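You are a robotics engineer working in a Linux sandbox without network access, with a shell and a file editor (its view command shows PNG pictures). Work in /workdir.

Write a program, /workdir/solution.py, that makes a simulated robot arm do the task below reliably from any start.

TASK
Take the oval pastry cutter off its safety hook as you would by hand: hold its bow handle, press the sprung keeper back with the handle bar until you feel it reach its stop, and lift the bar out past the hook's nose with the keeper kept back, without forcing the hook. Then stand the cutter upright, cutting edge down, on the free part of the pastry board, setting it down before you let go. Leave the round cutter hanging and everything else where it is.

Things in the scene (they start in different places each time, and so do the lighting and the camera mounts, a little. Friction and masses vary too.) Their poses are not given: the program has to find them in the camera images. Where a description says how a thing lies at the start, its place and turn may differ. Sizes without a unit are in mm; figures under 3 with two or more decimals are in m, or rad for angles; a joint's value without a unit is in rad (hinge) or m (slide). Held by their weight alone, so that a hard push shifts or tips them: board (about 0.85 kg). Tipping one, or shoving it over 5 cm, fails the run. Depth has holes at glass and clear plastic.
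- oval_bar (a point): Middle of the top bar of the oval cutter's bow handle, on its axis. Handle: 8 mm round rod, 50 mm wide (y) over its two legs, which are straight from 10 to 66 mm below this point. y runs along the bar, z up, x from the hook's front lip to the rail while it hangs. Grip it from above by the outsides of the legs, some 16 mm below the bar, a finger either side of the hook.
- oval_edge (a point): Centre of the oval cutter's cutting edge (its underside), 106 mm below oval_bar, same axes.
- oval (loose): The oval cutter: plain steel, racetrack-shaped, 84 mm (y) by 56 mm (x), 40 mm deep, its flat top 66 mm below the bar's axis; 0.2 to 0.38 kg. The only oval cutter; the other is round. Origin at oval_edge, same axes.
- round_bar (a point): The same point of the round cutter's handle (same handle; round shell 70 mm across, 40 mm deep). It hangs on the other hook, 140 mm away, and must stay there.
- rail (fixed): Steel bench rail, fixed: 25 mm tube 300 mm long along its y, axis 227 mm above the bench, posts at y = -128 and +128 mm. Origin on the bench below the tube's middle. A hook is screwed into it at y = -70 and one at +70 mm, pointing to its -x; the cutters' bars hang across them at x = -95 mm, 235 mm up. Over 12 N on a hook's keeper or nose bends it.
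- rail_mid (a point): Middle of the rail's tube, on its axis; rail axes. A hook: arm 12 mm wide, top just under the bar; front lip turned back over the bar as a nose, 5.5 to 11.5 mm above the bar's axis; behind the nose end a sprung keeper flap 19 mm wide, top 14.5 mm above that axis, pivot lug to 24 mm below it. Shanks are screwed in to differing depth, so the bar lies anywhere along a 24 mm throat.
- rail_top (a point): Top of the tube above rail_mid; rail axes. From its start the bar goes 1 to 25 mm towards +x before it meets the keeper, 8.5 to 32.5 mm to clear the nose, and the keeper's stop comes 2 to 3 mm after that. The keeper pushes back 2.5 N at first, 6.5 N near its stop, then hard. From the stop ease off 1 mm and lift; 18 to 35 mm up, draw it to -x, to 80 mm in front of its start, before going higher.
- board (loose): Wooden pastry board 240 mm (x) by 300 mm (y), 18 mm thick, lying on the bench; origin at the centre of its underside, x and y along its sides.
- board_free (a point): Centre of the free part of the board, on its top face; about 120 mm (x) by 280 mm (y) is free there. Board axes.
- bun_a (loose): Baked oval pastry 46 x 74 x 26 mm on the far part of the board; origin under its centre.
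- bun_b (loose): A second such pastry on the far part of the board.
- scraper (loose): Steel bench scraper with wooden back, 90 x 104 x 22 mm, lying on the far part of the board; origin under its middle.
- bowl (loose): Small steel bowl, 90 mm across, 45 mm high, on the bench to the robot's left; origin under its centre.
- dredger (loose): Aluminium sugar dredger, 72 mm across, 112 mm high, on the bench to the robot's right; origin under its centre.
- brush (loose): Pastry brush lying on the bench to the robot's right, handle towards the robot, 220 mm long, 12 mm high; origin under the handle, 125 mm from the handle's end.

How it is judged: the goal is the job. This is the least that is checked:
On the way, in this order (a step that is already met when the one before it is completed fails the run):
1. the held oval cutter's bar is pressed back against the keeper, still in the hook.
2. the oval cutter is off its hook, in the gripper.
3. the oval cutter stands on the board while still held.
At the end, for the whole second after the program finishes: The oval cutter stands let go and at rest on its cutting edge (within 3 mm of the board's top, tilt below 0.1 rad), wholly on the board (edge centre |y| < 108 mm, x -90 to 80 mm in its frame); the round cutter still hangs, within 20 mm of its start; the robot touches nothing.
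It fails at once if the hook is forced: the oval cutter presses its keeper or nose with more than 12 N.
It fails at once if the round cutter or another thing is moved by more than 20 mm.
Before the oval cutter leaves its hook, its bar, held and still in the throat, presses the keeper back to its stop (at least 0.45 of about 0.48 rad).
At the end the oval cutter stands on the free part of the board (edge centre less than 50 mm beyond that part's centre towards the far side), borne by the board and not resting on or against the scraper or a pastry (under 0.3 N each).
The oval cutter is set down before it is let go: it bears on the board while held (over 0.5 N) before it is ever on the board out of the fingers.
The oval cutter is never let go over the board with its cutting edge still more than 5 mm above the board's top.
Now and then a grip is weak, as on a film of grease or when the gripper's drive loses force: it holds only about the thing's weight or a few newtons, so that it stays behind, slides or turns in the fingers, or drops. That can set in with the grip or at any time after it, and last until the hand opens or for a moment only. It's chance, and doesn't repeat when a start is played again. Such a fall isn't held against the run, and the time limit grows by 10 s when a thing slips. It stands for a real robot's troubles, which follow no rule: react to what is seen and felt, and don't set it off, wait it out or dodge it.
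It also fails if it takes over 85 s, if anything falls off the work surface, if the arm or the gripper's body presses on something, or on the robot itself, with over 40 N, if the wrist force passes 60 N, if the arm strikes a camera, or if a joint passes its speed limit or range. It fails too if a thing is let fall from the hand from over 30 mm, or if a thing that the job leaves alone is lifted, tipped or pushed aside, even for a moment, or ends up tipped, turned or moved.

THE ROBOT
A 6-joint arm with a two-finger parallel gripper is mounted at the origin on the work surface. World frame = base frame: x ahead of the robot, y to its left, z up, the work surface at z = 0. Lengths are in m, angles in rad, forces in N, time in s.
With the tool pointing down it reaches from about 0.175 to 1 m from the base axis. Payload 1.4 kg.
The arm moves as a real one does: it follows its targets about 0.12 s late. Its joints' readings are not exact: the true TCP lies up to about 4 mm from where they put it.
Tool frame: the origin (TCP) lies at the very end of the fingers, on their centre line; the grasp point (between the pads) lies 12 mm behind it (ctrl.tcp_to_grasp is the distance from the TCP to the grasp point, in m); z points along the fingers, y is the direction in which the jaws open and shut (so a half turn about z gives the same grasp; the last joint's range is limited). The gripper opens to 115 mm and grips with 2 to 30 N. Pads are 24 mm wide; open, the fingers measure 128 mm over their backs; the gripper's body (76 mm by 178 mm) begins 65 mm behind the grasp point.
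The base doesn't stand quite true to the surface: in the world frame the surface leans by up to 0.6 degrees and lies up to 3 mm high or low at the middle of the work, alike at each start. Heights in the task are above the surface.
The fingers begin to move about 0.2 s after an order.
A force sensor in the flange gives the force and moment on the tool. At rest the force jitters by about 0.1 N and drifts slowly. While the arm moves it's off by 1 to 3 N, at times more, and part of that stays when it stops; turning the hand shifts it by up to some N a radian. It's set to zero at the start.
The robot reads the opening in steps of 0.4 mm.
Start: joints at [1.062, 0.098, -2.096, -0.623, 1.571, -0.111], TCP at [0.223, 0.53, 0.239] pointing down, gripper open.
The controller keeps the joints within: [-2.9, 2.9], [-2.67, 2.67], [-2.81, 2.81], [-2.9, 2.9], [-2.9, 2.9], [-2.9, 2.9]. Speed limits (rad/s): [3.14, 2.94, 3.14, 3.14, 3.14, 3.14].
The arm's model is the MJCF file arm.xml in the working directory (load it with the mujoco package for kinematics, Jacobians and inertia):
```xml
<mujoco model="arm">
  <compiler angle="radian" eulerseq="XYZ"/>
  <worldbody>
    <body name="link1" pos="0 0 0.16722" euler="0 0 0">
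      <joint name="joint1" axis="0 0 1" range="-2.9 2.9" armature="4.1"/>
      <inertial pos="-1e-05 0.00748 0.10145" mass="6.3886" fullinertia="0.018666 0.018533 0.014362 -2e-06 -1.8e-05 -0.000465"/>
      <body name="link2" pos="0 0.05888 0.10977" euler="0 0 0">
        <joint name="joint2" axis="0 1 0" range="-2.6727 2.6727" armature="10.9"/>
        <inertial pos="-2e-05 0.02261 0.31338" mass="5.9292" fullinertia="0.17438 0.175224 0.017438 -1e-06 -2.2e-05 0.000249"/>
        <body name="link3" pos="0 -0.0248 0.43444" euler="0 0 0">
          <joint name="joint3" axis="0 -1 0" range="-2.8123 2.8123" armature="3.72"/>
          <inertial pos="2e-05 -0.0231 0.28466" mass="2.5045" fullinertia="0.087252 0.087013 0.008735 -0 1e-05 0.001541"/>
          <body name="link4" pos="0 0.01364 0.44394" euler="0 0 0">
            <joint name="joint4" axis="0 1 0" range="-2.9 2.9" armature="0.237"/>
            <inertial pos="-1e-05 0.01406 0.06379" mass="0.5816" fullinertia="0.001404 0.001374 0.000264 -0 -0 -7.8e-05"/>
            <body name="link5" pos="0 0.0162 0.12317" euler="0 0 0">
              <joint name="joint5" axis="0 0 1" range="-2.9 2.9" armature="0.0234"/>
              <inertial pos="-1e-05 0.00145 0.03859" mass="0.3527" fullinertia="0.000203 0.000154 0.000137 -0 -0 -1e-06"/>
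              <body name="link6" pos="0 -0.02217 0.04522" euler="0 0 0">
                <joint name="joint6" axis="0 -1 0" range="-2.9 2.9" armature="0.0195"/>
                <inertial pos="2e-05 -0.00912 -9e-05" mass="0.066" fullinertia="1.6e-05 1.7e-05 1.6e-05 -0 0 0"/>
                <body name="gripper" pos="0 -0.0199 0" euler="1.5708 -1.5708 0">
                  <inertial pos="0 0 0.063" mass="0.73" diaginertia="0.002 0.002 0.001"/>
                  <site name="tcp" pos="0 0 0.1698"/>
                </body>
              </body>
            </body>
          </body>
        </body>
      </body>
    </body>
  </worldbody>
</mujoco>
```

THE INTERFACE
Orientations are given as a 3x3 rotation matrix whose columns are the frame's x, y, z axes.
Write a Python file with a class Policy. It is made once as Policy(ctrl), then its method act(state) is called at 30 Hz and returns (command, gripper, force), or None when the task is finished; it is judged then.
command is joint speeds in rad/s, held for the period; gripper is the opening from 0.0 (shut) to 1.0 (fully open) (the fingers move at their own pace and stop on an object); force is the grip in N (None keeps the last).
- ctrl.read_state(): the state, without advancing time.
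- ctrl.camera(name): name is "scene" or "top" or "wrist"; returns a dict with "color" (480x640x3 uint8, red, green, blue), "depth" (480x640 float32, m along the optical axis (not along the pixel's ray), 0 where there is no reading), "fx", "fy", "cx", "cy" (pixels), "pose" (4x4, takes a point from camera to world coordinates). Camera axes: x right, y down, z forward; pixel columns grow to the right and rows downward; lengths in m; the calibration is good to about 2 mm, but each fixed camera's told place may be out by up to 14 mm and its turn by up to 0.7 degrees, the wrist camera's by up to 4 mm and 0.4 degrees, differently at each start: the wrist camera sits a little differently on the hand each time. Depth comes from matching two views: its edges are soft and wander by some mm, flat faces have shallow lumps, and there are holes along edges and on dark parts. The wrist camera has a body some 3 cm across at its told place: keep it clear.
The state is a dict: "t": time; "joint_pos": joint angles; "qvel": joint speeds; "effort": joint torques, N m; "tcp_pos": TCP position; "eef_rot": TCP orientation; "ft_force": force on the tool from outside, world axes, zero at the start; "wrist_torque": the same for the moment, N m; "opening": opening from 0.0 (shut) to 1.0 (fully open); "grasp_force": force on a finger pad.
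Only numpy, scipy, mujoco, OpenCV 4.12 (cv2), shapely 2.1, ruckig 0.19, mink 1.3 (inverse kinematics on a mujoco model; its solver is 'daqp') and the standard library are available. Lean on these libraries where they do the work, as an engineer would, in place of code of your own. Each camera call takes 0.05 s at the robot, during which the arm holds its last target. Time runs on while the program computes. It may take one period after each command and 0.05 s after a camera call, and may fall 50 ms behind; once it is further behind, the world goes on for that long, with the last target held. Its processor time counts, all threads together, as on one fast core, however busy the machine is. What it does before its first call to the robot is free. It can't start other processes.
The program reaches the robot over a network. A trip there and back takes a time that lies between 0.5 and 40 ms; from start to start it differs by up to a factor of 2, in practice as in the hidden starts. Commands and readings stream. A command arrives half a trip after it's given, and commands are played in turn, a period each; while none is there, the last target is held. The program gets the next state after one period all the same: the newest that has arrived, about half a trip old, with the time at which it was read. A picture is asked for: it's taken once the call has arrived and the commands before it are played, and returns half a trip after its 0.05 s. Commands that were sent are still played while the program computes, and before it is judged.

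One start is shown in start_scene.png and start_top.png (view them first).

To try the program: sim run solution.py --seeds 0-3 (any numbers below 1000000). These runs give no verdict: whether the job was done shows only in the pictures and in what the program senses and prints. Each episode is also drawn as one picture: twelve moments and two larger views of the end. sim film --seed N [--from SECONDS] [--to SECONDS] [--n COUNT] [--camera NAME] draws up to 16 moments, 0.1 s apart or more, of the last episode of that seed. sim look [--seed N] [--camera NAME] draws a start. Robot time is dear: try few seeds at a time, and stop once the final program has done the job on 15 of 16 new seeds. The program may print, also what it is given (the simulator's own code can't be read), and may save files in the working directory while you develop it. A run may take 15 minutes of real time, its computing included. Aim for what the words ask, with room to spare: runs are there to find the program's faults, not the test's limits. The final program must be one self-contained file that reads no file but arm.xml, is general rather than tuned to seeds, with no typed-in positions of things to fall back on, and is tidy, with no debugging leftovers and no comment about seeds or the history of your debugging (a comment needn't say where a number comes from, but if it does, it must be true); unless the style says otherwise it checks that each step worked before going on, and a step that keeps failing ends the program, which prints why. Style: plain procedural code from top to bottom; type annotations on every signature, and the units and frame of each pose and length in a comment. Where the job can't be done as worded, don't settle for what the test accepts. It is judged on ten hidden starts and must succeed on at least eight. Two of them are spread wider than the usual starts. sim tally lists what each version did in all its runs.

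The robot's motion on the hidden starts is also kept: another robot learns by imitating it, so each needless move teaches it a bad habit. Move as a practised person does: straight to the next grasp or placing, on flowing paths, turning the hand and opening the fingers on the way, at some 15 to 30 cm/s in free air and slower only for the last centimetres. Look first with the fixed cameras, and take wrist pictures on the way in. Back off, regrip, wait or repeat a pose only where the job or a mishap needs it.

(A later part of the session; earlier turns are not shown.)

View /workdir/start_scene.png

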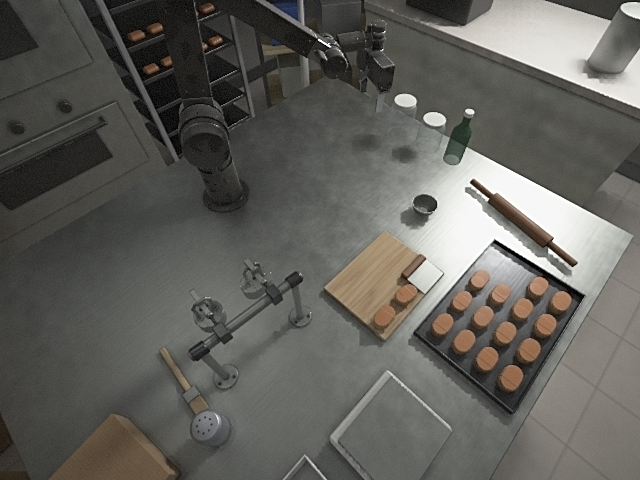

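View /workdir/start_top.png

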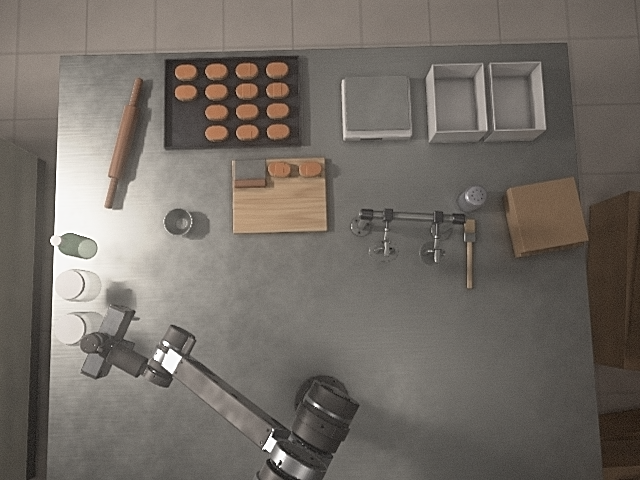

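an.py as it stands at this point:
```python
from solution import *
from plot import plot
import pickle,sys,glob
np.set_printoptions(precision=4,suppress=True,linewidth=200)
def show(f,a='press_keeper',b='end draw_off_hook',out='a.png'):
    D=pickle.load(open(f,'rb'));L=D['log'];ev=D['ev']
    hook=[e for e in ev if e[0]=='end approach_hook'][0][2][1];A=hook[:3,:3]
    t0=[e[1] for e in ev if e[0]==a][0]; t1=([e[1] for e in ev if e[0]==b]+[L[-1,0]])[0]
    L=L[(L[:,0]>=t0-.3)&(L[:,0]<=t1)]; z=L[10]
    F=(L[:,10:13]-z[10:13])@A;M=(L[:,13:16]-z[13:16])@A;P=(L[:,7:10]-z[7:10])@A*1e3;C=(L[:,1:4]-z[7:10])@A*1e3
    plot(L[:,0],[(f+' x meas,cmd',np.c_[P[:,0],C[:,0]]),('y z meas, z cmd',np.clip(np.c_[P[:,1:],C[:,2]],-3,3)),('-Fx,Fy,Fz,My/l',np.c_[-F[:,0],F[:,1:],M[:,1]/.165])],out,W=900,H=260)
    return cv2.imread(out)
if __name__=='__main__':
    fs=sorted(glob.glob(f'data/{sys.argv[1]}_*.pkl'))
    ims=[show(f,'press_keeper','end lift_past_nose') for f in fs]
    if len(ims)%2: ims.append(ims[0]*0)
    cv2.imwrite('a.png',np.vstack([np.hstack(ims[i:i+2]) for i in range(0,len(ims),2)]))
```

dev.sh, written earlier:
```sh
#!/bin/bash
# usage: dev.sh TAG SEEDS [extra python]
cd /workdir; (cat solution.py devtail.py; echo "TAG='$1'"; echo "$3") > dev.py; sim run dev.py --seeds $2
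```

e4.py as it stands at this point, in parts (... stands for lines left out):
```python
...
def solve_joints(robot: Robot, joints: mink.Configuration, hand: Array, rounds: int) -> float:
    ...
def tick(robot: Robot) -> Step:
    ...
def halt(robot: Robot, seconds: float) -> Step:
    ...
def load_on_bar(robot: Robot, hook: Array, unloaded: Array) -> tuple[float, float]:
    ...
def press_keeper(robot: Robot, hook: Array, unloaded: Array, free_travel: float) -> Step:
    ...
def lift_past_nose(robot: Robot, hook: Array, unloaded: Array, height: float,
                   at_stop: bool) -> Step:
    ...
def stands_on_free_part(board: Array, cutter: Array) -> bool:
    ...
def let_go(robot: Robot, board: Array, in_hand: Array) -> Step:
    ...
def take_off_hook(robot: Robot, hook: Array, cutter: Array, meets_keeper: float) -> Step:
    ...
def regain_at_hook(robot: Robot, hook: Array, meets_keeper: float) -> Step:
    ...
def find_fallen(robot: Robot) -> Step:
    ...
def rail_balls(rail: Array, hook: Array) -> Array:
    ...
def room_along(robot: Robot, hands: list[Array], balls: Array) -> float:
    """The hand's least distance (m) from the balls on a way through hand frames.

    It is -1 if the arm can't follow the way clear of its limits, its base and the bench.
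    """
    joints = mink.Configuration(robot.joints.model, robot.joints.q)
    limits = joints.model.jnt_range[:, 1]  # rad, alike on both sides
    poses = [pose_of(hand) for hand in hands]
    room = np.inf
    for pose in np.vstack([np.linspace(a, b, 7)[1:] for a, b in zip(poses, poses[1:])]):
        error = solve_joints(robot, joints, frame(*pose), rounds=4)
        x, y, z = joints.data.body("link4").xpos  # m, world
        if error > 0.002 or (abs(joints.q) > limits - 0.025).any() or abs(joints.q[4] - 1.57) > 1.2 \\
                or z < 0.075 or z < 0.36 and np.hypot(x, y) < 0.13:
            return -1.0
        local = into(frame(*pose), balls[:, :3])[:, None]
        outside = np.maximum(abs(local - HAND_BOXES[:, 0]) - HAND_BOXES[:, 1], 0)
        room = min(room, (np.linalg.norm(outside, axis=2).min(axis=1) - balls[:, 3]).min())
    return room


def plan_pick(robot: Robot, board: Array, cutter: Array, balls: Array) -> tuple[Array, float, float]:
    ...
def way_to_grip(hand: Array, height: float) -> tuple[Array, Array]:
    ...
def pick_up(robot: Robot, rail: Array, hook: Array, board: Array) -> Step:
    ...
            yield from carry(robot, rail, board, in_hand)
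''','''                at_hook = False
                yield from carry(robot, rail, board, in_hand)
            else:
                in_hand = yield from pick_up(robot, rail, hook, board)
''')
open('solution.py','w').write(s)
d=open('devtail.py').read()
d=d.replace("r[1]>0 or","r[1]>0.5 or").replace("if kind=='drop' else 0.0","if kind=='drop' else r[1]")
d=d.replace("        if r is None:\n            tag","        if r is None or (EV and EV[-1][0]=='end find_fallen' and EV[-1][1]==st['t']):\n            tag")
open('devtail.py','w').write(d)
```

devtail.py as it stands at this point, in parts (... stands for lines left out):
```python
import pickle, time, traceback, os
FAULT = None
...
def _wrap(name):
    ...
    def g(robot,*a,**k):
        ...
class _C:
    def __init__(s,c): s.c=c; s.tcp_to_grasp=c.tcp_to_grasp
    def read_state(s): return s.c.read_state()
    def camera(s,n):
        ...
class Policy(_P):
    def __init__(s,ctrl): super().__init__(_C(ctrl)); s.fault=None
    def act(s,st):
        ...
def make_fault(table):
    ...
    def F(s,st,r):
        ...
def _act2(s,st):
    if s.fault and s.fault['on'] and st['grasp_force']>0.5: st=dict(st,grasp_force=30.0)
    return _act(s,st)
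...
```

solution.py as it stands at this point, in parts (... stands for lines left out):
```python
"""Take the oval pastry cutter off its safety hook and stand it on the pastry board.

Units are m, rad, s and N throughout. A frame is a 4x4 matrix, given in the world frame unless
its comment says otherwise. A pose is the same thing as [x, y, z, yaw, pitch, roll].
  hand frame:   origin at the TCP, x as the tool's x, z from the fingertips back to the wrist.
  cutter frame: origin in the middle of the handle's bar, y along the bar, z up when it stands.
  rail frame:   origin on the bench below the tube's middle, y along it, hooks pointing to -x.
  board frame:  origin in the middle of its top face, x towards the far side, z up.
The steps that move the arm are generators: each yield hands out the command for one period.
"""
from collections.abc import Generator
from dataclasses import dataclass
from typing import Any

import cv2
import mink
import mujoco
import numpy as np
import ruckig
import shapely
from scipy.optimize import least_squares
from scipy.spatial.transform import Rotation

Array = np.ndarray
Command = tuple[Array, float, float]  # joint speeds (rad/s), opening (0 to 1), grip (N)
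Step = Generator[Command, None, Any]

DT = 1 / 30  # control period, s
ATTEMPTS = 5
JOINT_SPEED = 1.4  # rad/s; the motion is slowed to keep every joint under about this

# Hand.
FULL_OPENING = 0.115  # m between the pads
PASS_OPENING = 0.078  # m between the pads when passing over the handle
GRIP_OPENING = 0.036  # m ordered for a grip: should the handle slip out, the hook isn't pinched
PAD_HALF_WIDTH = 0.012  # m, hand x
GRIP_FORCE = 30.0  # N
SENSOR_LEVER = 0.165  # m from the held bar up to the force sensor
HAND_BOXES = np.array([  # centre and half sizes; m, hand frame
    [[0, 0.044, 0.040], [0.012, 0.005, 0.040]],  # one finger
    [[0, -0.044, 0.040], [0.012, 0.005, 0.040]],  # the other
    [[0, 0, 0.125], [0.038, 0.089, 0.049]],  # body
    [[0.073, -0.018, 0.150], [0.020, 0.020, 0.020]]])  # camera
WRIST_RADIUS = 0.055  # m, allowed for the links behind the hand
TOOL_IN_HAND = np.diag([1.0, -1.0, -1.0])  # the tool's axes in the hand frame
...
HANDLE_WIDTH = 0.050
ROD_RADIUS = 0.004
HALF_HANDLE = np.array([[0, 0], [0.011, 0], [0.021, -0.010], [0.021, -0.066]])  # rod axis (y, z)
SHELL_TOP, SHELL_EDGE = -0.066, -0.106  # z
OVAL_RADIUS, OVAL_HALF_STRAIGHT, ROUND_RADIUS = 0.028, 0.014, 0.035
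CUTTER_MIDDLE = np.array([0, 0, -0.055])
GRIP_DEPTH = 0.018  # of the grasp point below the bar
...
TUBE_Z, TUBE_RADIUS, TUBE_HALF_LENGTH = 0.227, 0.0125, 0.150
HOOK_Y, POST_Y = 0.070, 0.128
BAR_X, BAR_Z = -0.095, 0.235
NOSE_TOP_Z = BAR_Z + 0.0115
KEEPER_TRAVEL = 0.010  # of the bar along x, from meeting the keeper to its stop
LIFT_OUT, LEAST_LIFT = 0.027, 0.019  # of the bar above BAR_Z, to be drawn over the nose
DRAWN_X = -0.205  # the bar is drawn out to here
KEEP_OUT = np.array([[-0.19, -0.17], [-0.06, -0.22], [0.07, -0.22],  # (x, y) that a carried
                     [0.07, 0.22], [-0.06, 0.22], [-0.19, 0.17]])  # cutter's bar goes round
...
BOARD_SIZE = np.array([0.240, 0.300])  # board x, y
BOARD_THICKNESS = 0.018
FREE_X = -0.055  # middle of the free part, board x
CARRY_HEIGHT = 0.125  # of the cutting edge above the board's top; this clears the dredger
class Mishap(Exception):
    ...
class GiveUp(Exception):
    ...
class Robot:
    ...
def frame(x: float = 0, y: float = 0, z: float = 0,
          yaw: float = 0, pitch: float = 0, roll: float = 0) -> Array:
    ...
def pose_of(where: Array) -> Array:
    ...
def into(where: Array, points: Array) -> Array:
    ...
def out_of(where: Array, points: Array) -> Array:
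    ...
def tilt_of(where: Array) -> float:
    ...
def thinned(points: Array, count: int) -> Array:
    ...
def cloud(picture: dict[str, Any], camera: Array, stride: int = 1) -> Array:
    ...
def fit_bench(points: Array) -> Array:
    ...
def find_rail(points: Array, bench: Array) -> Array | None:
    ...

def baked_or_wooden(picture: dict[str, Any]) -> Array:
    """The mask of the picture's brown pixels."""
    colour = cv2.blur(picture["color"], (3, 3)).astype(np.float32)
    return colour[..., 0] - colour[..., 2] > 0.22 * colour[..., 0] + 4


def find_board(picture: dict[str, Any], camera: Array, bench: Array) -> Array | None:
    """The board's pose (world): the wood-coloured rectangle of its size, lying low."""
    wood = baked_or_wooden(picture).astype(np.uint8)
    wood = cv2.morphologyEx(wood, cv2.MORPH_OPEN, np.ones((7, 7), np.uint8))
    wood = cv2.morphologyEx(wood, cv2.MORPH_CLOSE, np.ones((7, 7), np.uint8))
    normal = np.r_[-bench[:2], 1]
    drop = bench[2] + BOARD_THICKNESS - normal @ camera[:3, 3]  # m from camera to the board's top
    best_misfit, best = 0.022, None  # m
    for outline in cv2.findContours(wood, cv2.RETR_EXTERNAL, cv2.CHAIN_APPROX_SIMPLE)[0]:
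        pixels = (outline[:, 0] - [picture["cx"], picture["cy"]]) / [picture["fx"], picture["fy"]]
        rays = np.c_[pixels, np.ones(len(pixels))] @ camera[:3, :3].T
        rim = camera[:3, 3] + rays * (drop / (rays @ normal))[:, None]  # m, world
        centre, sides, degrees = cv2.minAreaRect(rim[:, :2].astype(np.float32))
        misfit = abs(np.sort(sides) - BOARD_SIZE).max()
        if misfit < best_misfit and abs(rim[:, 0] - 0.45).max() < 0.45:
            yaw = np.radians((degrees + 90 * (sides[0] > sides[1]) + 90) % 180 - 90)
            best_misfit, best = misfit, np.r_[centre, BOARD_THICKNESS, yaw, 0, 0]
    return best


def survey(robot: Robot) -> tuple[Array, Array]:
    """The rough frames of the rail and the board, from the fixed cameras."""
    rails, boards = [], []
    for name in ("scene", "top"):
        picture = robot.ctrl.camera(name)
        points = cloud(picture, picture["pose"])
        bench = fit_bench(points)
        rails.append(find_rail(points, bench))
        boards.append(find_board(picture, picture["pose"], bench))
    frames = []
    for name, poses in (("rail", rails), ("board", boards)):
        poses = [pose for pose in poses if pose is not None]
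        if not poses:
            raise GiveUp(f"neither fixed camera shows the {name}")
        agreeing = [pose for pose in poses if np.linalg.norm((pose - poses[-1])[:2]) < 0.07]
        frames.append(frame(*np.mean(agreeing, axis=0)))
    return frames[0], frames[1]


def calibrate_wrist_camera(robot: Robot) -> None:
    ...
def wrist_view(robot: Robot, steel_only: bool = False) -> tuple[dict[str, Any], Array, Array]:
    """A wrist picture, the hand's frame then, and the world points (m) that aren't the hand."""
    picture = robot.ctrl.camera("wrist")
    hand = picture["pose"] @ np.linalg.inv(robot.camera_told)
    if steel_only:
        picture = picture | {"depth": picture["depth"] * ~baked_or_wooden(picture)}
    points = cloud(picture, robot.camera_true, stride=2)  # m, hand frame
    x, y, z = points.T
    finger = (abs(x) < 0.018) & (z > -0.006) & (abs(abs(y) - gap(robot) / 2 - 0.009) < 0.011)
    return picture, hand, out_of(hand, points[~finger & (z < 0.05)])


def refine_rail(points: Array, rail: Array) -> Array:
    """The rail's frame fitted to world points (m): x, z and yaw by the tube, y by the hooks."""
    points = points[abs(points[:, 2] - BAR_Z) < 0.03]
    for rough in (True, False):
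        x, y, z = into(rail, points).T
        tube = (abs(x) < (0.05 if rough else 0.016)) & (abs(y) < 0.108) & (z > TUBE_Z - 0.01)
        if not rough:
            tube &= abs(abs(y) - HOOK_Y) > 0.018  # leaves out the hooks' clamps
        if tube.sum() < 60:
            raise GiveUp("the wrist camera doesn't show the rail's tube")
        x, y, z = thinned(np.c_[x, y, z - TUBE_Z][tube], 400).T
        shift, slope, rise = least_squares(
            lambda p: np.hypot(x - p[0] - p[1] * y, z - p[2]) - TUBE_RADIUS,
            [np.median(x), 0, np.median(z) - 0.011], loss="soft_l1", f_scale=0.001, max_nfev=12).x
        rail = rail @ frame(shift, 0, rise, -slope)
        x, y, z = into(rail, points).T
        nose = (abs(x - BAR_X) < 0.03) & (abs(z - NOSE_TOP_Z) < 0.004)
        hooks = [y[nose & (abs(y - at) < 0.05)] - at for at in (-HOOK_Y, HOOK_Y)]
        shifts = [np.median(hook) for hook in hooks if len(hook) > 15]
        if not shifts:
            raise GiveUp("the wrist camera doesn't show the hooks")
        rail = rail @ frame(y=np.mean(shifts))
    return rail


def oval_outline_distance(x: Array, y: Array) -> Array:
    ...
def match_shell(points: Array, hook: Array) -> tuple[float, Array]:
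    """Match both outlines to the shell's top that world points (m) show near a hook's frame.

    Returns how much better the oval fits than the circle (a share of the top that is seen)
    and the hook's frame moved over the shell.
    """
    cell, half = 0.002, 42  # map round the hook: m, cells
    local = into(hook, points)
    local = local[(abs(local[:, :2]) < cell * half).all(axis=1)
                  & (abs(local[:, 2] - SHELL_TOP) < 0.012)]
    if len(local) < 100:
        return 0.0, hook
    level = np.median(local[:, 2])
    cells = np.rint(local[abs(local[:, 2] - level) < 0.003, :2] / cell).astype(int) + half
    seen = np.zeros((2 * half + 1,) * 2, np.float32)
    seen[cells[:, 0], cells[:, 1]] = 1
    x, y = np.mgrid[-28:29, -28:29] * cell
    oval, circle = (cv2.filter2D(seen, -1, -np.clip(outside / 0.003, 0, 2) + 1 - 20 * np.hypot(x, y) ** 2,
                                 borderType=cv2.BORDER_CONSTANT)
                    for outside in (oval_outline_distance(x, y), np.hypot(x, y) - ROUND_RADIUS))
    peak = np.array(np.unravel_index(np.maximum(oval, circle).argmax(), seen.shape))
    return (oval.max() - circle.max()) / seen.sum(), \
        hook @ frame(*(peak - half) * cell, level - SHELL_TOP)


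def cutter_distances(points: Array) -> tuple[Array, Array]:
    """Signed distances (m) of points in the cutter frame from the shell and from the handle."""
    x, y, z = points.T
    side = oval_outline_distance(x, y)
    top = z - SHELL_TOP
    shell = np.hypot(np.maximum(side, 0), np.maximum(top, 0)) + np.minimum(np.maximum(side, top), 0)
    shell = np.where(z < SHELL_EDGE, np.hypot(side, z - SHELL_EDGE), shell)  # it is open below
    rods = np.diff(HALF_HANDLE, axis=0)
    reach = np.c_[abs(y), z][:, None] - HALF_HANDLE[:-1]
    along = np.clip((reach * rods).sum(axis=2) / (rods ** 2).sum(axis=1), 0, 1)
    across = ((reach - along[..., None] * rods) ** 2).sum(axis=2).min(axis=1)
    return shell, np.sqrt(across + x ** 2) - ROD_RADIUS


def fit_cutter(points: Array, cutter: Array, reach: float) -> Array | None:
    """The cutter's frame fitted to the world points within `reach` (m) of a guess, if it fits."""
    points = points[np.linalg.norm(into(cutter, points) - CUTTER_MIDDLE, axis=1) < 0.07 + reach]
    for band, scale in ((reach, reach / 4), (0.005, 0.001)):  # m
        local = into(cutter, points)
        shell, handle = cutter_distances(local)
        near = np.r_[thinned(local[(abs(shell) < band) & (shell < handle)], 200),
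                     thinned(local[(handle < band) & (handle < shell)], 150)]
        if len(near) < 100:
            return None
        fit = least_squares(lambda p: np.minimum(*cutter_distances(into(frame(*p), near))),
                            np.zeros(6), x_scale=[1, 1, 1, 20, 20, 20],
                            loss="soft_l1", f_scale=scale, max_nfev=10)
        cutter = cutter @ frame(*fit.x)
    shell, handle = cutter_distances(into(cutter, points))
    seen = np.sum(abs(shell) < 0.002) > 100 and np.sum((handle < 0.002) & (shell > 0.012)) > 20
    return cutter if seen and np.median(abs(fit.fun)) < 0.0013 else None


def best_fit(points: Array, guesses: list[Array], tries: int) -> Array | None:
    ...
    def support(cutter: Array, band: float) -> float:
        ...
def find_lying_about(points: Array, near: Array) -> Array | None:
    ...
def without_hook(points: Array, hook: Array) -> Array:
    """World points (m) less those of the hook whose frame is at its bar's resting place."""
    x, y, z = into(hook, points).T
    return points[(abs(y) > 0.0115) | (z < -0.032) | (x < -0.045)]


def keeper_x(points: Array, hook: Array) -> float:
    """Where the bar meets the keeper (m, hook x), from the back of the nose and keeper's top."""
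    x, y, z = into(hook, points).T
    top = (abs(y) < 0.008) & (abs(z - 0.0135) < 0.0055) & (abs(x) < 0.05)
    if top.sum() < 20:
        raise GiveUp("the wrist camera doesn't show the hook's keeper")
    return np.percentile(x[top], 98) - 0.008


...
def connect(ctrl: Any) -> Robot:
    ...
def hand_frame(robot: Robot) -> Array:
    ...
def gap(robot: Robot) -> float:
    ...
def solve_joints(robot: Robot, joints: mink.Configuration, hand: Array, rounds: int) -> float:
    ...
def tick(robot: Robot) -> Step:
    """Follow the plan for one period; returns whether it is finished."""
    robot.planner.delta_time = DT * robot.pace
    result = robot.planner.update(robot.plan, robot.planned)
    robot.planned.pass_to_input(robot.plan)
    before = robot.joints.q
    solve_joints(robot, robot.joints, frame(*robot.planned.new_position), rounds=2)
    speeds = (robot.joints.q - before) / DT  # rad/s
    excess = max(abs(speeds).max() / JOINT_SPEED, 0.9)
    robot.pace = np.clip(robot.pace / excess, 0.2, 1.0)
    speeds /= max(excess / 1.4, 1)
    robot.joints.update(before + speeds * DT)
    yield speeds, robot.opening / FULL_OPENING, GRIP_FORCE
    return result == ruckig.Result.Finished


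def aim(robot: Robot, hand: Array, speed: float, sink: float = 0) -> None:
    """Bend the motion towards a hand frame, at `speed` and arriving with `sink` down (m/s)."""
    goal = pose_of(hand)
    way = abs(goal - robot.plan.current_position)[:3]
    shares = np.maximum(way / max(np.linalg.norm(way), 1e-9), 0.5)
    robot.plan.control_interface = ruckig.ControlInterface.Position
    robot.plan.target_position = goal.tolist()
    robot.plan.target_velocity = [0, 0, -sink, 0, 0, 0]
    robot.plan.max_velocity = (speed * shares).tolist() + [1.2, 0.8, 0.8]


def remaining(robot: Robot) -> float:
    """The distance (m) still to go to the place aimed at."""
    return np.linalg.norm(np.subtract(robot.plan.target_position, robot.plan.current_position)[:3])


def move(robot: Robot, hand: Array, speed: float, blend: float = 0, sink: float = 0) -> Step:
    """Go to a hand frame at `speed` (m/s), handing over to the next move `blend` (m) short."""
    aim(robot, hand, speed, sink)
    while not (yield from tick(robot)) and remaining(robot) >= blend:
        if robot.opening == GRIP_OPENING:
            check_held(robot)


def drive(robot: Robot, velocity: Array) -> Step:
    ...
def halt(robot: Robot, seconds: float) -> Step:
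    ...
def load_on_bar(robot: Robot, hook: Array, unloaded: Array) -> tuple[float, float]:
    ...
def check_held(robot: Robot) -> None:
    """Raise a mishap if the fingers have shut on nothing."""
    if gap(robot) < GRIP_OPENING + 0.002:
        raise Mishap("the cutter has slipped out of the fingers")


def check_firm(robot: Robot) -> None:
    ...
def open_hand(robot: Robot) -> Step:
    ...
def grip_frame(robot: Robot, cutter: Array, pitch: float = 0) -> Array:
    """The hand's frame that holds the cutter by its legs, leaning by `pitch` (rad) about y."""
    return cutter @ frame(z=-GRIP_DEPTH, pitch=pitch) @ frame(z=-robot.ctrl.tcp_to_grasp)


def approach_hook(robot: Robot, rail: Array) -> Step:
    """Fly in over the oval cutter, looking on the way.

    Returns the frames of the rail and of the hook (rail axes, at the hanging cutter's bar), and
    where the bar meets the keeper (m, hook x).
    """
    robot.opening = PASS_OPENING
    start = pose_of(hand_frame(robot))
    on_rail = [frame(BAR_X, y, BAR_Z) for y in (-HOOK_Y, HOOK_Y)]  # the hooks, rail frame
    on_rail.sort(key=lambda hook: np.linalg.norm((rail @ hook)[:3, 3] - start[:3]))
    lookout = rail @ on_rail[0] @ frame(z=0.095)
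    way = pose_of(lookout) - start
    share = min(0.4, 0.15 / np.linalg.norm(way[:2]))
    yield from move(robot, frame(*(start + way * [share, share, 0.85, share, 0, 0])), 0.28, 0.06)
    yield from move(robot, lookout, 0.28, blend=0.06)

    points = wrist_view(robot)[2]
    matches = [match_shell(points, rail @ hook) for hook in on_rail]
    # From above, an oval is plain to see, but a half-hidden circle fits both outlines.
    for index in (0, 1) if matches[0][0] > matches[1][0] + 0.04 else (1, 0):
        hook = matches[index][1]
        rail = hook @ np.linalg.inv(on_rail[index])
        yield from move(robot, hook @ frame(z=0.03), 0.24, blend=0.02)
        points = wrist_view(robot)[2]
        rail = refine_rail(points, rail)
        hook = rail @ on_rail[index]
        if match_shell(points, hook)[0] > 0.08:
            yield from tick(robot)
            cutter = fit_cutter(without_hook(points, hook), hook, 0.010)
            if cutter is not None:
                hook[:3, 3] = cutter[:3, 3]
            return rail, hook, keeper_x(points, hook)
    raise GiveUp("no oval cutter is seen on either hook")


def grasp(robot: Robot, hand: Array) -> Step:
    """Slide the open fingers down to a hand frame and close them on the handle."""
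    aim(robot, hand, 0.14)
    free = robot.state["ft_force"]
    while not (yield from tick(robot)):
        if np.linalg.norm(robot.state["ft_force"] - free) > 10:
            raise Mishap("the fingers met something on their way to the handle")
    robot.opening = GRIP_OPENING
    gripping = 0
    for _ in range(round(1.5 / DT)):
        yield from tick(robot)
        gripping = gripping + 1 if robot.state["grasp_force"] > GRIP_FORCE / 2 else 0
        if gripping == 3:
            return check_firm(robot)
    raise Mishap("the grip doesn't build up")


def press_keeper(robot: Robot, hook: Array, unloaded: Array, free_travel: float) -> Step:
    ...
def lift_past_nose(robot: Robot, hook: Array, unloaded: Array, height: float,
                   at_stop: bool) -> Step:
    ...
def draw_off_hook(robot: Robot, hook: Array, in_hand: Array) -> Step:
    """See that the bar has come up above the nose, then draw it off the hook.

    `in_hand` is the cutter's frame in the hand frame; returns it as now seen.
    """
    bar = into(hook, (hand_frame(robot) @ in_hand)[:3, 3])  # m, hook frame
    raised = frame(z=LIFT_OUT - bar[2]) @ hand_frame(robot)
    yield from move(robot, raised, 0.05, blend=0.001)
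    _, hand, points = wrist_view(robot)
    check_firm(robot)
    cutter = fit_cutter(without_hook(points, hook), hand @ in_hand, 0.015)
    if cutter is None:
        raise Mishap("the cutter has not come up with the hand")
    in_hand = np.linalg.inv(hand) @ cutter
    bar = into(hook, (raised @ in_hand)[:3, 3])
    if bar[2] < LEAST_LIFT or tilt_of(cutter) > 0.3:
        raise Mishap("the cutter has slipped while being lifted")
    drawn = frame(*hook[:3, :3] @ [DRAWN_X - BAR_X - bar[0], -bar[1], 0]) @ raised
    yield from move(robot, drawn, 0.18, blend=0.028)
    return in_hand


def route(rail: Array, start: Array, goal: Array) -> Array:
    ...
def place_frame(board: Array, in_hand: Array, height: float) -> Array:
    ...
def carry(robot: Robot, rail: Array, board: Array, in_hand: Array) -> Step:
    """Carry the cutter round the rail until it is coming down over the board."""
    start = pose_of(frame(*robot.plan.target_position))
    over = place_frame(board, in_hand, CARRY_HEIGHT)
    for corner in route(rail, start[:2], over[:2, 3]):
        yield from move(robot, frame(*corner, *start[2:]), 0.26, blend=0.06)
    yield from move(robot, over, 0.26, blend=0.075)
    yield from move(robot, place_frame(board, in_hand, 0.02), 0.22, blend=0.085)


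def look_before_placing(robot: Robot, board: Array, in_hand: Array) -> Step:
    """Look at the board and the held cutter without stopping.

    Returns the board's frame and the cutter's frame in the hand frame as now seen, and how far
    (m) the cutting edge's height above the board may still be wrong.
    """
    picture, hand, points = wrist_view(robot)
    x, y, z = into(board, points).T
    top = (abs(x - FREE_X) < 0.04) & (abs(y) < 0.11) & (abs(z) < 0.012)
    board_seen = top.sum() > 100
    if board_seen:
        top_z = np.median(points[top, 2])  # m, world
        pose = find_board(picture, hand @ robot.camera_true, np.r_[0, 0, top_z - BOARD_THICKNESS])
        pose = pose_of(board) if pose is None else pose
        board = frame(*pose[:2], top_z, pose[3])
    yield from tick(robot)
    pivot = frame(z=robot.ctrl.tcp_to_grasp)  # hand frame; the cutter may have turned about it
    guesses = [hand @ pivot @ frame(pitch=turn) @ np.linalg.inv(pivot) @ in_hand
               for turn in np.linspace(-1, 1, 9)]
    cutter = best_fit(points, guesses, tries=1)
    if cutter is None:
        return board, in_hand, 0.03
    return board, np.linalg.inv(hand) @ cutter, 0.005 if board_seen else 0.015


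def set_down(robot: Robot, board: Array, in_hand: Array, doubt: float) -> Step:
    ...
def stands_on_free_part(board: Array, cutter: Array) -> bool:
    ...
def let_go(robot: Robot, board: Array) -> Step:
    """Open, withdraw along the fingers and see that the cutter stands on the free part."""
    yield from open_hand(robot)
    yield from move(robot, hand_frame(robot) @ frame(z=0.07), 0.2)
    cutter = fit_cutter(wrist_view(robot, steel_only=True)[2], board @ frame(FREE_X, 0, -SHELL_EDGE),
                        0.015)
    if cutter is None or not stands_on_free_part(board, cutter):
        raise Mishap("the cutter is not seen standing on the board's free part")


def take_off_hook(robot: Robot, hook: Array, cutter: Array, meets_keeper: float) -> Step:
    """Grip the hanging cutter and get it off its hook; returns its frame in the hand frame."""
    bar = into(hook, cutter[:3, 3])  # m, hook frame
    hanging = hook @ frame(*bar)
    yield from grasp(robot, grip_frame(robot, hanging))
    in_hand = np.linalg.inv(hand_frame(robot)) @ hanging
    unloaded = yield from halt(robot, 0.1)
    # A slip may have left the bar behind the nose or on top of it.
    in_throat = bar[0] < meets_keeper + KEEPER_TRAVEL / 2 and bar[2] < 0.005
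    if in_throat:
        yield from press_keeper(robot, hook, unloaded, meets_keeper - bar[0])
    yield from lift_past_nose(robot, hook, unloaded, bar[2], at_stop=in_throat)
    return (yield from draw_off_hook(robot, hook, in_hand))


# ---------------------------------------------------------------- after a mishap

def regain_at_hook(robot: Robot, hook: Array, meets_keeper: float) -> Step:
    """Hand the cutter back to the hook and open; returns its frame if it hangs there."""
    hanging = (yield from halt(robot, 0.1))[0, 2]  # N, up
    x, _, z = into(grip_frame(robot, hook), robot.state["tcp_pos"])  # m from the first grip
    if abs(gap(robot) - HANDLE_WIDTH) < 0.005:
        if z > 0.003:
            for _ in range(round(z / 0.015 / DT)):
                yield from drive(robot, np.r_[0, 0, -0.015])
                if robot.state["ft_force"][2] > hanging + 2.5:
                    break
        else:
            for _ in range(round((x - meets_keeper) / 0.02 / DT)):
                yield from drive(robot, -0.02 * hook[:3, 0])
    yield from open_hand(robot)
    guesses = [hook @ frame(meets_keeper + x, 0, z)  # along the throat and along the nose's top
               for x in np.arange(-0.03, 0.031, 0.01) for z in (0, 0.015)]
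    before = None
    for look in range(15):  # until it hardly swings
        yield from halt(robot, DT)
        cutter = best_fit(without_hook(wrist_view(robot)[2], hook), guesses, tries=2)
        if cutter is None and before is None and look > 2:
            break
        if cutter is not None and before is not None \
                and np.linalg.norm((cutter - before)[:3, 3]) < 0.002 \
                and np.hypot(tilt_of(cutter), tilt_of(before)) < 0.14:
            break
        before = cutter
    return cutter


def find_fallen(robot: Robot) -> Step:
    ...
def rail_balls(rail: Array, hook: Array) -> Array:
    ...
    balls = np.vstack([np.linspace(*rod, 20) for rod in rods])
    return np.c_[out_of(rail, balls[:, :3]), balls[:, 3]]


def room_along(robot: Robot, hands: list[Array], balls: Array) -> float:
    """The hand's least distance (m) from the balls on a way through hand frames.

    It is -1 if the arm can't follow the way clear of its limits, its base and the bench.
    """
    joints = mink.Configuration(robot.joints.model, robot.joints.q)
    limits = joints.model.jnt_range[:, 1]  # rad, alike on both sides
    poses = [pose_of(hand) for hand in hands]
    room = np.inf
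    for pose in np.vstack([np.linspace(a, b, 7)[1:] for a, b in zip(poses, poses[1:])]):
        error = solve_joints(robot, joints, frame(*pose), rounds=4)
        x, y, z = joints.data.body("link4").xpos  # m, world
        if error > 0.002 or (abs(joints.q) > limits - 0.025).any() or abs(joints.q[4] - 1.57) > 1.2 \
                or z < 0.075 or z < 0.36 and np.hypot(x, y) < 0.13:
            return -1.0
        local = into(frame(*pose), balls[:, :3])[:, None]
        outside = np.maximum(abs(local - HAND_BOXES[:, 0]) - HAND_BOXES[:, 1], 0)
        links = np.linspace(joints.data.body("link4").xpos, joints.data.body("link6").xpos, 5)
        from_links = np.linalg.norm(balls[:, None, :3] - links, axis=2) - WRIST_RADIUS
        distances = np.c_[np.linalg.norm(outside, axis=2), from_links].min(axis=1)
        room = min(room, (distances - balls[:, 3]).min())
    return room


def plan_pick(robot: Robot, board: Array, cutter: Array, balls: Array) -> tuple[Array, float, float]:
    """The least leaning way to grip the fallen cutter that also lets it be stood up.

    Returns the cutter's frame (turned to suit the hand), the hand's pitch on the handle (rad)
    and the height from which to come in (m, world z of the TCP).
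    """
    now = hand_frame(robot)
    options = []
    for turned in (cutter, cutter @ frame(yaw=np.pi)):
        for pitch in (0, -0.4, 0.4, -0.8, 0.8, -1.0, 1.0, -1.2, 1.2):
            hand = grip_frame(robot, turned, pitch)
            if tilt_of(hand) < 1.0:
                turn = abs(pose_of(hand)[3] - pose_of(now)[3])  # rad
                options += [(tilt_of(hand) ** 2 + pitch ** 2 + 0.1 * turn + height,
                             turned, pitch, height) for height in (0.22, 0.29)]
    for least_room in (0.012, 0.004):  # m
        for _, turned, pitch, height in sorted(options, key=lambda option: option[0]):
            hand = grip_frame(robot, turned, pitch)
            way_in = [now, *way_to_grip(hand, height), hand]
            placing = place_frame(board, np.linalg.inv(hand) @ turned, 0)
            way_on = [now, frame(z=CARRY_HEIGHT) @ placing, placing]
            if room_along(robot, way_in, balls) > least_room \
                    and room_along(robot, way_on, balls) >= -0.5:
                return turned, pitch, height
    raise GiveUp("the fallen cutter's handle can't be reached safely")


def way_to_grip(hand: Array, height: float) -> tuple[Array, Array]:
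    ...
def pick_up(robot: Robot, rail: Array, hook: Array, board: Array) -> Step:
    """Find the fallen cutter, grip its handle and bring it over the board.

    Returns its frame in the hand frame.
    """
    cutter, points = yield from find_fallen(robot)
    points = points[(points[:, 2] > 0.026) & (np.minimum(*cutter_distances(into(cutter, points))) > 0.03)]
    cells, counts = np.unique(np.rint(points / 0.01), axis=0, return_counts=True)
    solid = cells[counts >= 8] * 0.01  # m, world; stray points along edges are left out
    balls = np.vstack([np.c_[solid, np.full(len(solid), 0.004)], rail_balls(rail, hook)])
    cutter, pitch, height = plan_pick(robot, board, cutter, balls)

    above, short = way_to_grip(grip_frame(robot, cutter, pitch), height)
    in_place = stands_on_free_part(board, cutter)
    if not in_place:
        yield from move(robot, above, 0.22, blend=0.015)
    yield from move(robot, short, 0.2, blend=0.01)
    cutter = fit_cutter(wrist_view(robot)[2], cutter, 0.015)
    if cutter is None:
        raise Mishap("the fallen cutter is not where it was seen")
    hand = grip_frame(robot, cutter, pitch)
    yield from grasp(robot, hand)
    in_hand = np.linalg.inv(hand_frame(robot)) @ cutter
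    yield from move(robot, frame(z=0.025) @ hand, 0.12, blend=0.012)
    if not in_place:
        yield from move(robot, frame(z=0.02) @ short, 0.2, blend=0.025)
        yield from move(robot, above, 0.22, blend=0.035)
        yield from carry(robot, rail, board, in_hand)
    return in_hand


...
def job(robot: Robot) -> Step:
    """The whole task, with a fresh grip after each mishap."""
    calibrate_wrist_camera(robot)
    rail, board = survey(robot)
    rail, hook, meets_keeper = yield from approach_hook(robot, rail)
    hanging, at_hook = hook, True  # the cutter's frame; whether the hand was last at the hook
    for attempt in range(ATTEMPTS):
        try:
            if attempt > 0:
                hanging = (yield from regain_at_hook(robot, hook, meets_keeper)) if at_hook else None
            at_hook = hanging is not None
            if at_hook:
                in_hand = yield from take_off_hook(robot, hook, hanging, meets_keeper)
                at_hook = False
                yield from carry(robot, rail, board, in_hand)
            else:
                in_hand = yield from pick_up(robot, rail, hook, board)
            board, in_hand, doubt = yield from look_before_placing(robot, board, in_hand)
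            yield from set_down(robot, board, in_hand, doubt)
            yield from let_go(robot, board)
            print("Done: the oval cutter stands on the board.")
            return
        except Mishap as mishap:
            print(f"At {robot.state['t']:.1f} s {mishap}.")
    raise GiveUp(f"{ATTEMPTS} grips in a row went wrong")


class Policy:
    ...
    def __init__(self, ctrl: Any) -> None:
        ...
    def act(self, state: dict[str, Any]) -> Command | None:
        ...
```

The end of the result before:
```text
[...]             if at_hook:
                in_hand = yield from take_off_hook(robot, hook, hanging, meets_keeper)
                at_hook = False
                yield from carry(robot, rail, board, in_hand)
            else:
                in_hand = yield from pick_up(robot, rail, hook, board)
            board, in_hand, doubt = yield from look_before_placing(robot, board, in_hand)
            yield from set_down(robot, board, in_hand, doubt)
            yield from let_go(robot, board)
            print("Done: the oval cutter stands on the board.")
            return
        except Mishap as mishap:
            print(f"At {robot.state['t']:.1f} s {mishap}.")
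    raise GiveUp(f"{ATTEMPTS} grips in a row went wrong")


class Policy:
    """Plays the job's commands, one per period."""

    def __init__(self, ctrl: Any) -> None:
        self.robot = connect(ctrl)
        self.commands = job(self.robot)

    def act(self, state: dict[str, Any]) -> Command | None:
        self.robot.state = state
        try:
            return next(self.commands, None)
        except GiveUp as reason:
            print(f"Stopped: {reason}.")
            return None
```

```bash
cd /workdir; cat > e8.py <<'E'
exec(open('ed.py').read())
rep("98) - 0.008","98) - 0.0075")
rep("A pose is the same thing","A pose is the same thing")
rep("  board frame: ","  hook frame:   rail axes, origin where the oval cutter's bar hangs at the start.\n  board frame: ")
rep("""ATTEMPTS = 5
""","""ATTEMPTS = 5  # grips tried before giving up
""")
func('find_board','''
def find_board(picture: dict[str, Any], camera: Array, bench: Array) -> Array | None:
    """The board's pose (world): the wood-coloured rectangle of its size, lying on the bench."""
    wood = baked_or_wooden(picture).astype(np.uint8)
    small, large = np.ones((7, 7), np.uint8), np.ones((17, 17), np.uint8)
    bridged = cv2.morphologyEx(cv2.morphologyEx(wood, cv2.MORPH_OPEN, small), cv2.MORPH_CLOSE, small)
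    parted = cv2.morphologyEx(wood, cv2.MORPH_OPEN, large)  # from a brush lying close by
    outlines = [outline for mask in (bridged, parted)
                for outline in cv2.findContours(mask, cv2.RETR_EXTERNAL, cv2.CHAIN_APPROX_SIMPLE)[0]]
    normal = np.r_[-bench[:2], 1]
    drop = bench[2] + BOARD_THICKNESS - normal @ camera[:3, 3]  # m from camera to the board's top
    best_misfit, best = 0.022, None  # m
    for outline in outlines:
        pixels = (outline[:, 0] - [picture["cx"], picture["cy"]]) / [picture["fx"], picture["fy"]]
        rays = np.c_[pixels, np.ones(len(pixels))] @ camera[:3, :3].T
        rim = camera[:3, 3] + rays * (drop / (rays @ normal))[:, None]  # m, world
        centre, sides, degrees = cv2.minAreaRect(rim[:, :2].astype(np.float32))
        misfit = abs(np.sort(sides) - BOARD_SIZE).max()
        columns, rows = outline[:, 0].T
        reach = picture["depth"][rows, columns] * rays[:, 2]  # m, world z from the camera
        lies_low = reach.any() and abs(np.median(reach[reach != 0]) - drop) < 0.06
        if misfit < best_misfit and lies_low:
            yaw = np.radians((degrees + 90 * (sides[0] > sides[1]) + 90) % 180 - 90)
            best_misfit, best = misfit, np.r_[centre, BOARD_THICKNESS, yaw, 0, 0]
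    return best
'''.replace("""    bridged = cv2.morphologyEx(cv2.morphologyEx(wood, cv2.MORPH_OPEN, small), cv2.MORPH_CLOSE, small)
""","""    bridged = cv2.morphologyEx(wood, cv2.MORPH_OPEN, small)
    bridged = cv2.morphologyEx(bridged, cv2.MORPH_CLOSE, small)  # across shadows and the rail
""").replace("""    outlines = [outline for mask in (bridged, parted)
                for outline in cv2.findContours(mask, cv2.RETR_EXTERNAL, cv2.CHAIN_APPROX_SIMPLE)[0]]
""","""    outlines = [outline for mask in (bridged, parted) for outline
                in cv2.findContours(mask, cv2.RETR_EXTERNAL, cv2.CHAIN_APPROX_SIMPLE)[0]]
"""))
rep('''    x, y = np.mgrid[-28:29, -28:29] * cell
    oval, circle = (cv2.filter2D(seen, -1, -np.clip(outside / 0.003, 0, 2) + 1 - 20 * np.hypot(x, y) ** 2,
''','''    x, y = np.mgrid[-28:29, -28:29] * cell  # m, cutter frame
    inside = 1 - 20 * (x ** 2 + y ** 2)  # a point's worth, a little more near the middle
    oval, circle = (cv2.filter2D(seen, -1, inside - np.clip(outside / 0.003, 0, 2),
''')
rep("blend: float = 0, sink: float = 0) -> Step","blend: float = 0) -> Step")
rep("    aim(robot, hand, speed, sink)\n","    aim(robot, hand, speed)\n")
rep('''"""Raise a mishap if the fingers have shut on nothing."""''','''"""Raise a mishap if the fingers have closed past the handle's width."""''')
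rep('''    cutter = fit_cutter(wrist_view(robot, steel_only=True)[2], board @ frame(FREE_X, 0, -SHELL_EDGE),
                        0.015)
''','''    points = wrist_view(robot, steel_only=True)[2]
    cutter = fit_cutter(points, board @ frame(FREE_X, 0, -SHELL_EDGE), 0.02)
''')
func('take_off_hook','''
def take_off_hook(robot: Robot, hook: Array, cutter: Array, meets_keeper: float) -> Step:
    """Grip the hanging cutter and get it off its hook; returns its frame in the hand frame."""
    x, y, z, yaw = pose_of(np.linalg.inv(hook) @ cutter)[:4]  # m and rad, hook frame
    yaw = (yaw + np.pi / 2) % np.pi - np.pi / 2
    hanging = hook @ frame(x, y, z, yaw)
    yield from grasp(robot, grip_frame(robot, hanging))
    in_hand = np.linalg.inv(hand_frame(robot)) @ hanging
    # A slip may have left the bar askew, behind the nose or on top of it.
    if abs(y) > 0.002 or abs(yaw) > 0.08:
        yield from move(robot, grip_frame(robot, hook @ frame(x, 0, z)), 0.02)
        yield from halt(robot, 0.15)
    in_throat = x < meets_keeper + KEEPER_TRAVEL / 2 and z < 0.005
    unloaded = yield from halt(robot, 0.1)
    if in_throat:
        yield from press_keeper(robot, hook, unloaded, meets_keeper - x)
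    yield from lift_past_nose(robot, hook, unloaded, z, at_stop=in_throat)
    return (yield from draw_off_hook(robot, hook, in_hand))
''')
rep("It is -1 if the arm","It is -inf if the arm")
rep('''        if error > 0.002 or (abs(joints.q) > limits - 0.025).any() or abs(joints.q[4] - 1.57) > 1.2 \\
                or z < 0.075 or z < 0.36 and np.hypot(x, y) < 0.13:
            return -1.0
''','''        at_limit = (abs(joints.q) > limits - 0.025).any() or abs(joints.q[4] - np.pi / 2) > 1.2
        if error > 0.002 or at_limit or z < 0.075 or (z < 0.36 and np.hypot(x, y) < 0.13):
            return -np.inf
''')
rep("and room_along(robot, way_on, balls) >= -0.5:","and np.isfinite(room_along(robot, way_on, balls)):")
m=re.search(r'def way_to_grip.*?return above, short\n\n\n',s,re.S); w=m.group(0); s=s.replace(w,'')
rep("def plan_pick(robot: Robot, board: Array, cutter: Array, balls: Array) -> tuple",w+"def plan_pick(robot: Robot, board: Array, cutter: Array,\n              balls: Array) -> tuple")
rep('''    points = points[(points[:, 2] > 0.026) & (np.minimum(*cutter_distances(into(cutter, points))) > 0.03)]
''','''    from_cutter = np.minimum(*cutter_distances(into(cutter, points)))  # m
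    points = points[(points[:, 2] > BOARD_THICKNESS + 0.01) & (from_cutter > 0.03)]
''')
rep('''            if attempt > 0:
                hanging = (yield from regain_at_hook(robot, hook, meets_keeper)) if at_hook else None
            at_hook = hanging is not None
''','''            if attempt > 0 and at_hook:
                hanging = yield from regain_at_hook(robot, hook, meets_keeper)
                at_hook = hanging is not None
''')
rep("# the cutter's frame; whether the hand was last at the hook","# the cutter's frame; whether it may still be on the hook")
rep("the job\n\n\ndef job","the job\n\ndef job")
rep("Returns the frames of the rail and of the hook (rail axes, at the hanging cutter's bar), and\n    where the bar meets the keeper (m, hook x).","Returns the frames of the rail and the hook, and where the bar meets the keeper (m, hook x).")
rep('''"""World points (m) less those of the hook whose frame is at its bar's resting place."""''','''"""World points (m) less those on the hook with this frame."""''')
rep("    start = pose_of(frame(*robot.plan.target_position))\n    over = place_frame(board, in_hand, CARRY_HEIGHT)\n","    start = np.array(robot.plan.target_position)  # hand pose, world\n    over = place_frame(board, in_hand, CARRY_HEIGHT)\n")
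rep("    start = pose_of(hand_frame(robot))\n    on_rail","    start = pose_of(hand_frame(robot))  # world\n    on_rail")
rep('''    share = min(0.4, 0.15 / np.linalg.norm(way[:2]))
    yield from move(robot, frame(*(start + way * [share, share, 0.85, share, 0, 0])), 0.28, 0.06)
''','''    share = min(0.4, 0.15 / np.linalg.norm(way[:2]))  # of the way, within which to rise
    risen = frame(*(start + way * [share, share, 0.85, share, 0, 0]))
    yield from move(robot, risen, 0.28, blend=0.06)
''')
rep('''    robot.pace = np.clip(robot.pace / excess, 0.2, 1.0)
    speeds /= max(excess / 1.4, 1)
''','''    robot.pace = np.clip(robot.pace / excess, 0.2, 1.0)
    speeds /= max(excess / 1.4, 1)  # a hard cap until the slower pace takes effect
''')
rep("[1.2, 0.8, 0.8]\n","[1.2, 0.8, 0.8]  # m/s, rad/s\n")
rep("    goal = pose_of(hand)\n","    goal = pose_of(hand)  # world\n")
rep('''    free = robot.state["ft_force"]\n''','''    free = robot.state["ft_force"]  # N, world\n''')
rep("    x, y, z = points.T\n    finger","    x, y, z = points.T\n    finger")
rep("        x, y, z = into(rail, points).T\n        tube","        x, y, z = into(rail, points).T  # m, rail frame\n        tube")
rep("    local = into(hook, points)\n    local = local[","    local = into(hook, points)  # m, hook frame\n    local = local[")
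s=s.replace("    x, y, z = into(hook, points).T\n","    x, y, z = into(hook, points).T  # m, hook frame\n").replace("    x, y, z = into(board, points).T\n","    x, y, z = into(board, points).T  # m, board frame\n")
rep("        local = into(cutter, points)\n","        local = into(cutter, points)  # m, cutter frame\n")
rep("    bar = into(hook, (raised @ in_hand)[:3, 3])\n","    bar = into(hook, (raised @ in_hand)[:3, 3])  # m, hook frame\n")
rep("        local = into(frame(*pose), balls[:, :3])[:, None]\n","        local = into(frame(*pose), balls[:, :3])[:, None]  # m, hand frame\n")
rep("# m from the first grip","# m from the first grip, hook axes")
rep("    x, _, z = into(grip_frame(robot, hook), robot.state[\"tcp_pos\"])  # m from the first grip, hook axes","    x, _, z = into(grip_frame(robot, hook), robot.state[\"tcp_pos\"])  # m, hand's shift, hook axes")
rep('''            raise Mishap("the fingers met something''','''            raise Mishap("the fingers meet something''')
open('solution.py','w').write(s)
d=open('devtail.py').read()
d=d.replace("if s.fault and s.fault['on'] and st","if s.fault and s.fault['on'] and s.fault['spec'][2]!='felt' and st")
open('devtail.py','w').write(d)
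E
python e8.py; awk 'length>100{print FILENAME": "FNR}' solution.py; python t9.py b c d e | cut -c1-16,120-; cat > t10.py <<'E'
from an import *
for f in sorted(glob.glob('data/[b-e]_*')):
    D=pickle.load(open(f,'rb')); o=[]
    for n,_,_,p,_ in D['pics'][1:3]:
        P=cloud(p,p['pose']);b=fit_bench(P);B=find_board(p,p['pose'],b)
        c=cv2.blur(p['color'],(3,3)).astype(float)[p['depth']>0]; ch=(c[:,0]-c[:,2]-4)/c[:,0]
        L=into(frame(*B),P); on=(abs(L[:,0]+.06)<.045)&(abs(L[:,1])<.13)&(abs(L[:,2])<.04); off=(abs(L[:,0]+.19)<.04)&(abs(L[:,1])<.13)&(abs(L[:,2])<.06)
        o+=[np.percentile(ch[on],2),np.percentile(ch[off],95),c[on,0].max()]
    print(f,np.round(o,2))
E
python t10.py
./dev.sh f 18-21 "FAULT=make_fault([('lift_past_nose',0.85,'drop'),('draw_off_hook',0.1,'felt'),('set_down',0.45,'drop'),('carry',0.6,'weak')])"
```

```text
b_274 [1 1 1 1] ard None
b_598 [1 1 1 1] oard [-7. 13.]
b_756 [1 1 1 1] istboard [-8.  3.]
b_758 [1 1 1 1] oard [0. 7.]
c_513 [1 1 1 1] tboard [-12.   8.]
c_933 [1 1 1 1] board [-0.  2.]
c_997 [1 1 1 1] tboard None
d_047 [1 1 1 1] tboard [ 1. -8.]
d_068 [1 1 1 1] ristboard None
d_251 [1 1 1 1] tboard [-7.  1.]
d_778 [1 1 1 1] 
e_384 [1 1 1 1] stboard [ 3. -7.]
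e_393 [1 1 1 1] board [-8.  9.]
e_438 [1 1 1 1] oard [ 2. -8.]
e_658 [1 1 1 1] board [-6. -5.]
data/b_274.pkl [  0.27  -0.04 149.     0.32   0.04 180.  ]
data/b_598.pkl [  0.28   0.   190.     0.3    0.05 221.  ]
data/b_756.pkl [  0.24  -0.06 152.     0.33   0.03 177.  ]
data/b_758.pkl [  0.26  -0.04 223.     0.28   0.02 177.  ]
data/c_513.pkl [  0.26  -0.07 147.     0.32   0.01 160.  ]
data/c_933.pkl [  0.25  -0.01 190.     0.33   0.04 215.  ]
data/c_997.pkl [  0.28  -0.05 204.     0.32   0.05 186.  ]
data/d_047.pkl [  0.27  -0.07 171.     0.32   0.01 170.  ]
data/d_068.pkl [  0.3   -0.02 168.     0.33   0.05 179.  ]
data/d_251.pkl [  0.28  -0.02 191.     0.3    0.03 168.  ]
data/d_778.pkl [  0.28  -0.05 199.     0.25   0.03 164.  ]
data/e_384.pkl [  0.26  -0.02 213.     0.29   0.03 167.  ]
data/e_393.pkl [  0.28  -0.02 213.     0.3    0.02 166.  ]
data/e_438.pkl [  0.27  -0.05 170.     0.3    0.03 160.  ]
data/e_658.pkl [  0.27  -0.04 183.     0.28   0.04 141.  ]
seed 18: ran (15.74 s, 0.1 s of it while the program computed)
  peaks (forces smoothed over 0.04 s; joint_speed as a share of its limit): {'wrist_N': 7.7, 'joint_speed': 0.22}
  printed:
    FAULT ('carry', 0.6, 'weak')
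    Done: the oval cutter stands on the board.
    f_033 approach_hook@0.1 grasp@3.8 press_keeper@5.1 lift_past_nose@8.1 draw_off_hook@9.7 carry@10.6 look_before_placing@11.7 set_down@11.8 let_go@13.2
seed 19: ran (15.55 s, 0.12 s of it while the program computed)
  peaks (forces smoothed over 0.04 s; joint_speed as a share of its limit): {'wrist_N': 8.15, 'joint_speed': 0.25}
  printed:
    FAULT ('set_down', 0.45, 'drop')
    Done: the oval cutter stands on the board.
    f_442 approach_hook@0.1 grasp@3.3 press_keeper@4.6 lift_past_nose@8.0 draw_off_hook@9.6 carry@10.6 look_before_placing@12.1 set_down@12.2 let_go@13.1
seed 20: ran (24.54 s, 0.09 s of it while the program computed)
  peaks (forces smoothed over 0.04 s; joint_speed as a share of its limit): {'wrist_N': 19.45, 'joint_speed': 0.22}
  printed:
    FAULT ('lift_past_nose', 0.85, 'drop')
    At 9.5 s the handle gives way in the fingers and the keeper closes.
    At 11.5 s the bar catches on its way past the nose.
    Done: the oval cutter stands on the board.
    f_780 approach_hook@0.1 grasp@4.2 press_keeper@5.5 lift_past_nose@8.6 EXC lift_past_nose@9.5 regain_at_hook@9.5 grasp@10.2 lift_past_nose@11.0 EXC lift_past_nose@11.5 regain_at_hook@11.5 grasp@12.6 press_keeper@13.6 lift_past_nose@16.4 draw_off_hook@17.9 carry@18.9 look_before_placing@20.5 set_down@20.6 let_go@22.1
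seed 21: ran (15.83 s, 0.07 s of it while the program computed)
  peaks (forces smoothed over 0.04 s; joint_speed as a share of its limit): {'wrist_N': 9.16, 'joint_speed': 0.27}
  printed:
    FAULT ('draw_off_hook', 0.1, 'felt')
    Done: the oval cutter stands on the board.
    f_623 approach_hook@0.1 grasp@2.5 press_keeper@3.9 lift_past_nose@7.3 draw_off_hook@8.9 carry@9.8 look_before_placing@11.8 set_down@11.9 let_go@13.3
seed 18 drawn, picture: /workdir/pics/film_35_18.png
seed 19 drawn, picture: /workdir/pics/film_35_19.png
seed 20 drawn, picture: /workdir/pics/film_35_20.png
seed 21 drawn, picture: /workdir/pics/film_35_21.png
4 run
/workdir/t10.py:6: RuntimeWarning: divide by zero encountered in divide
  c=cv2.blur(p['color'],(3,3)).astype(float)[p['depth']>0]; ch=(c[:,0]-c[:,2]-4)/c[:,0]
```

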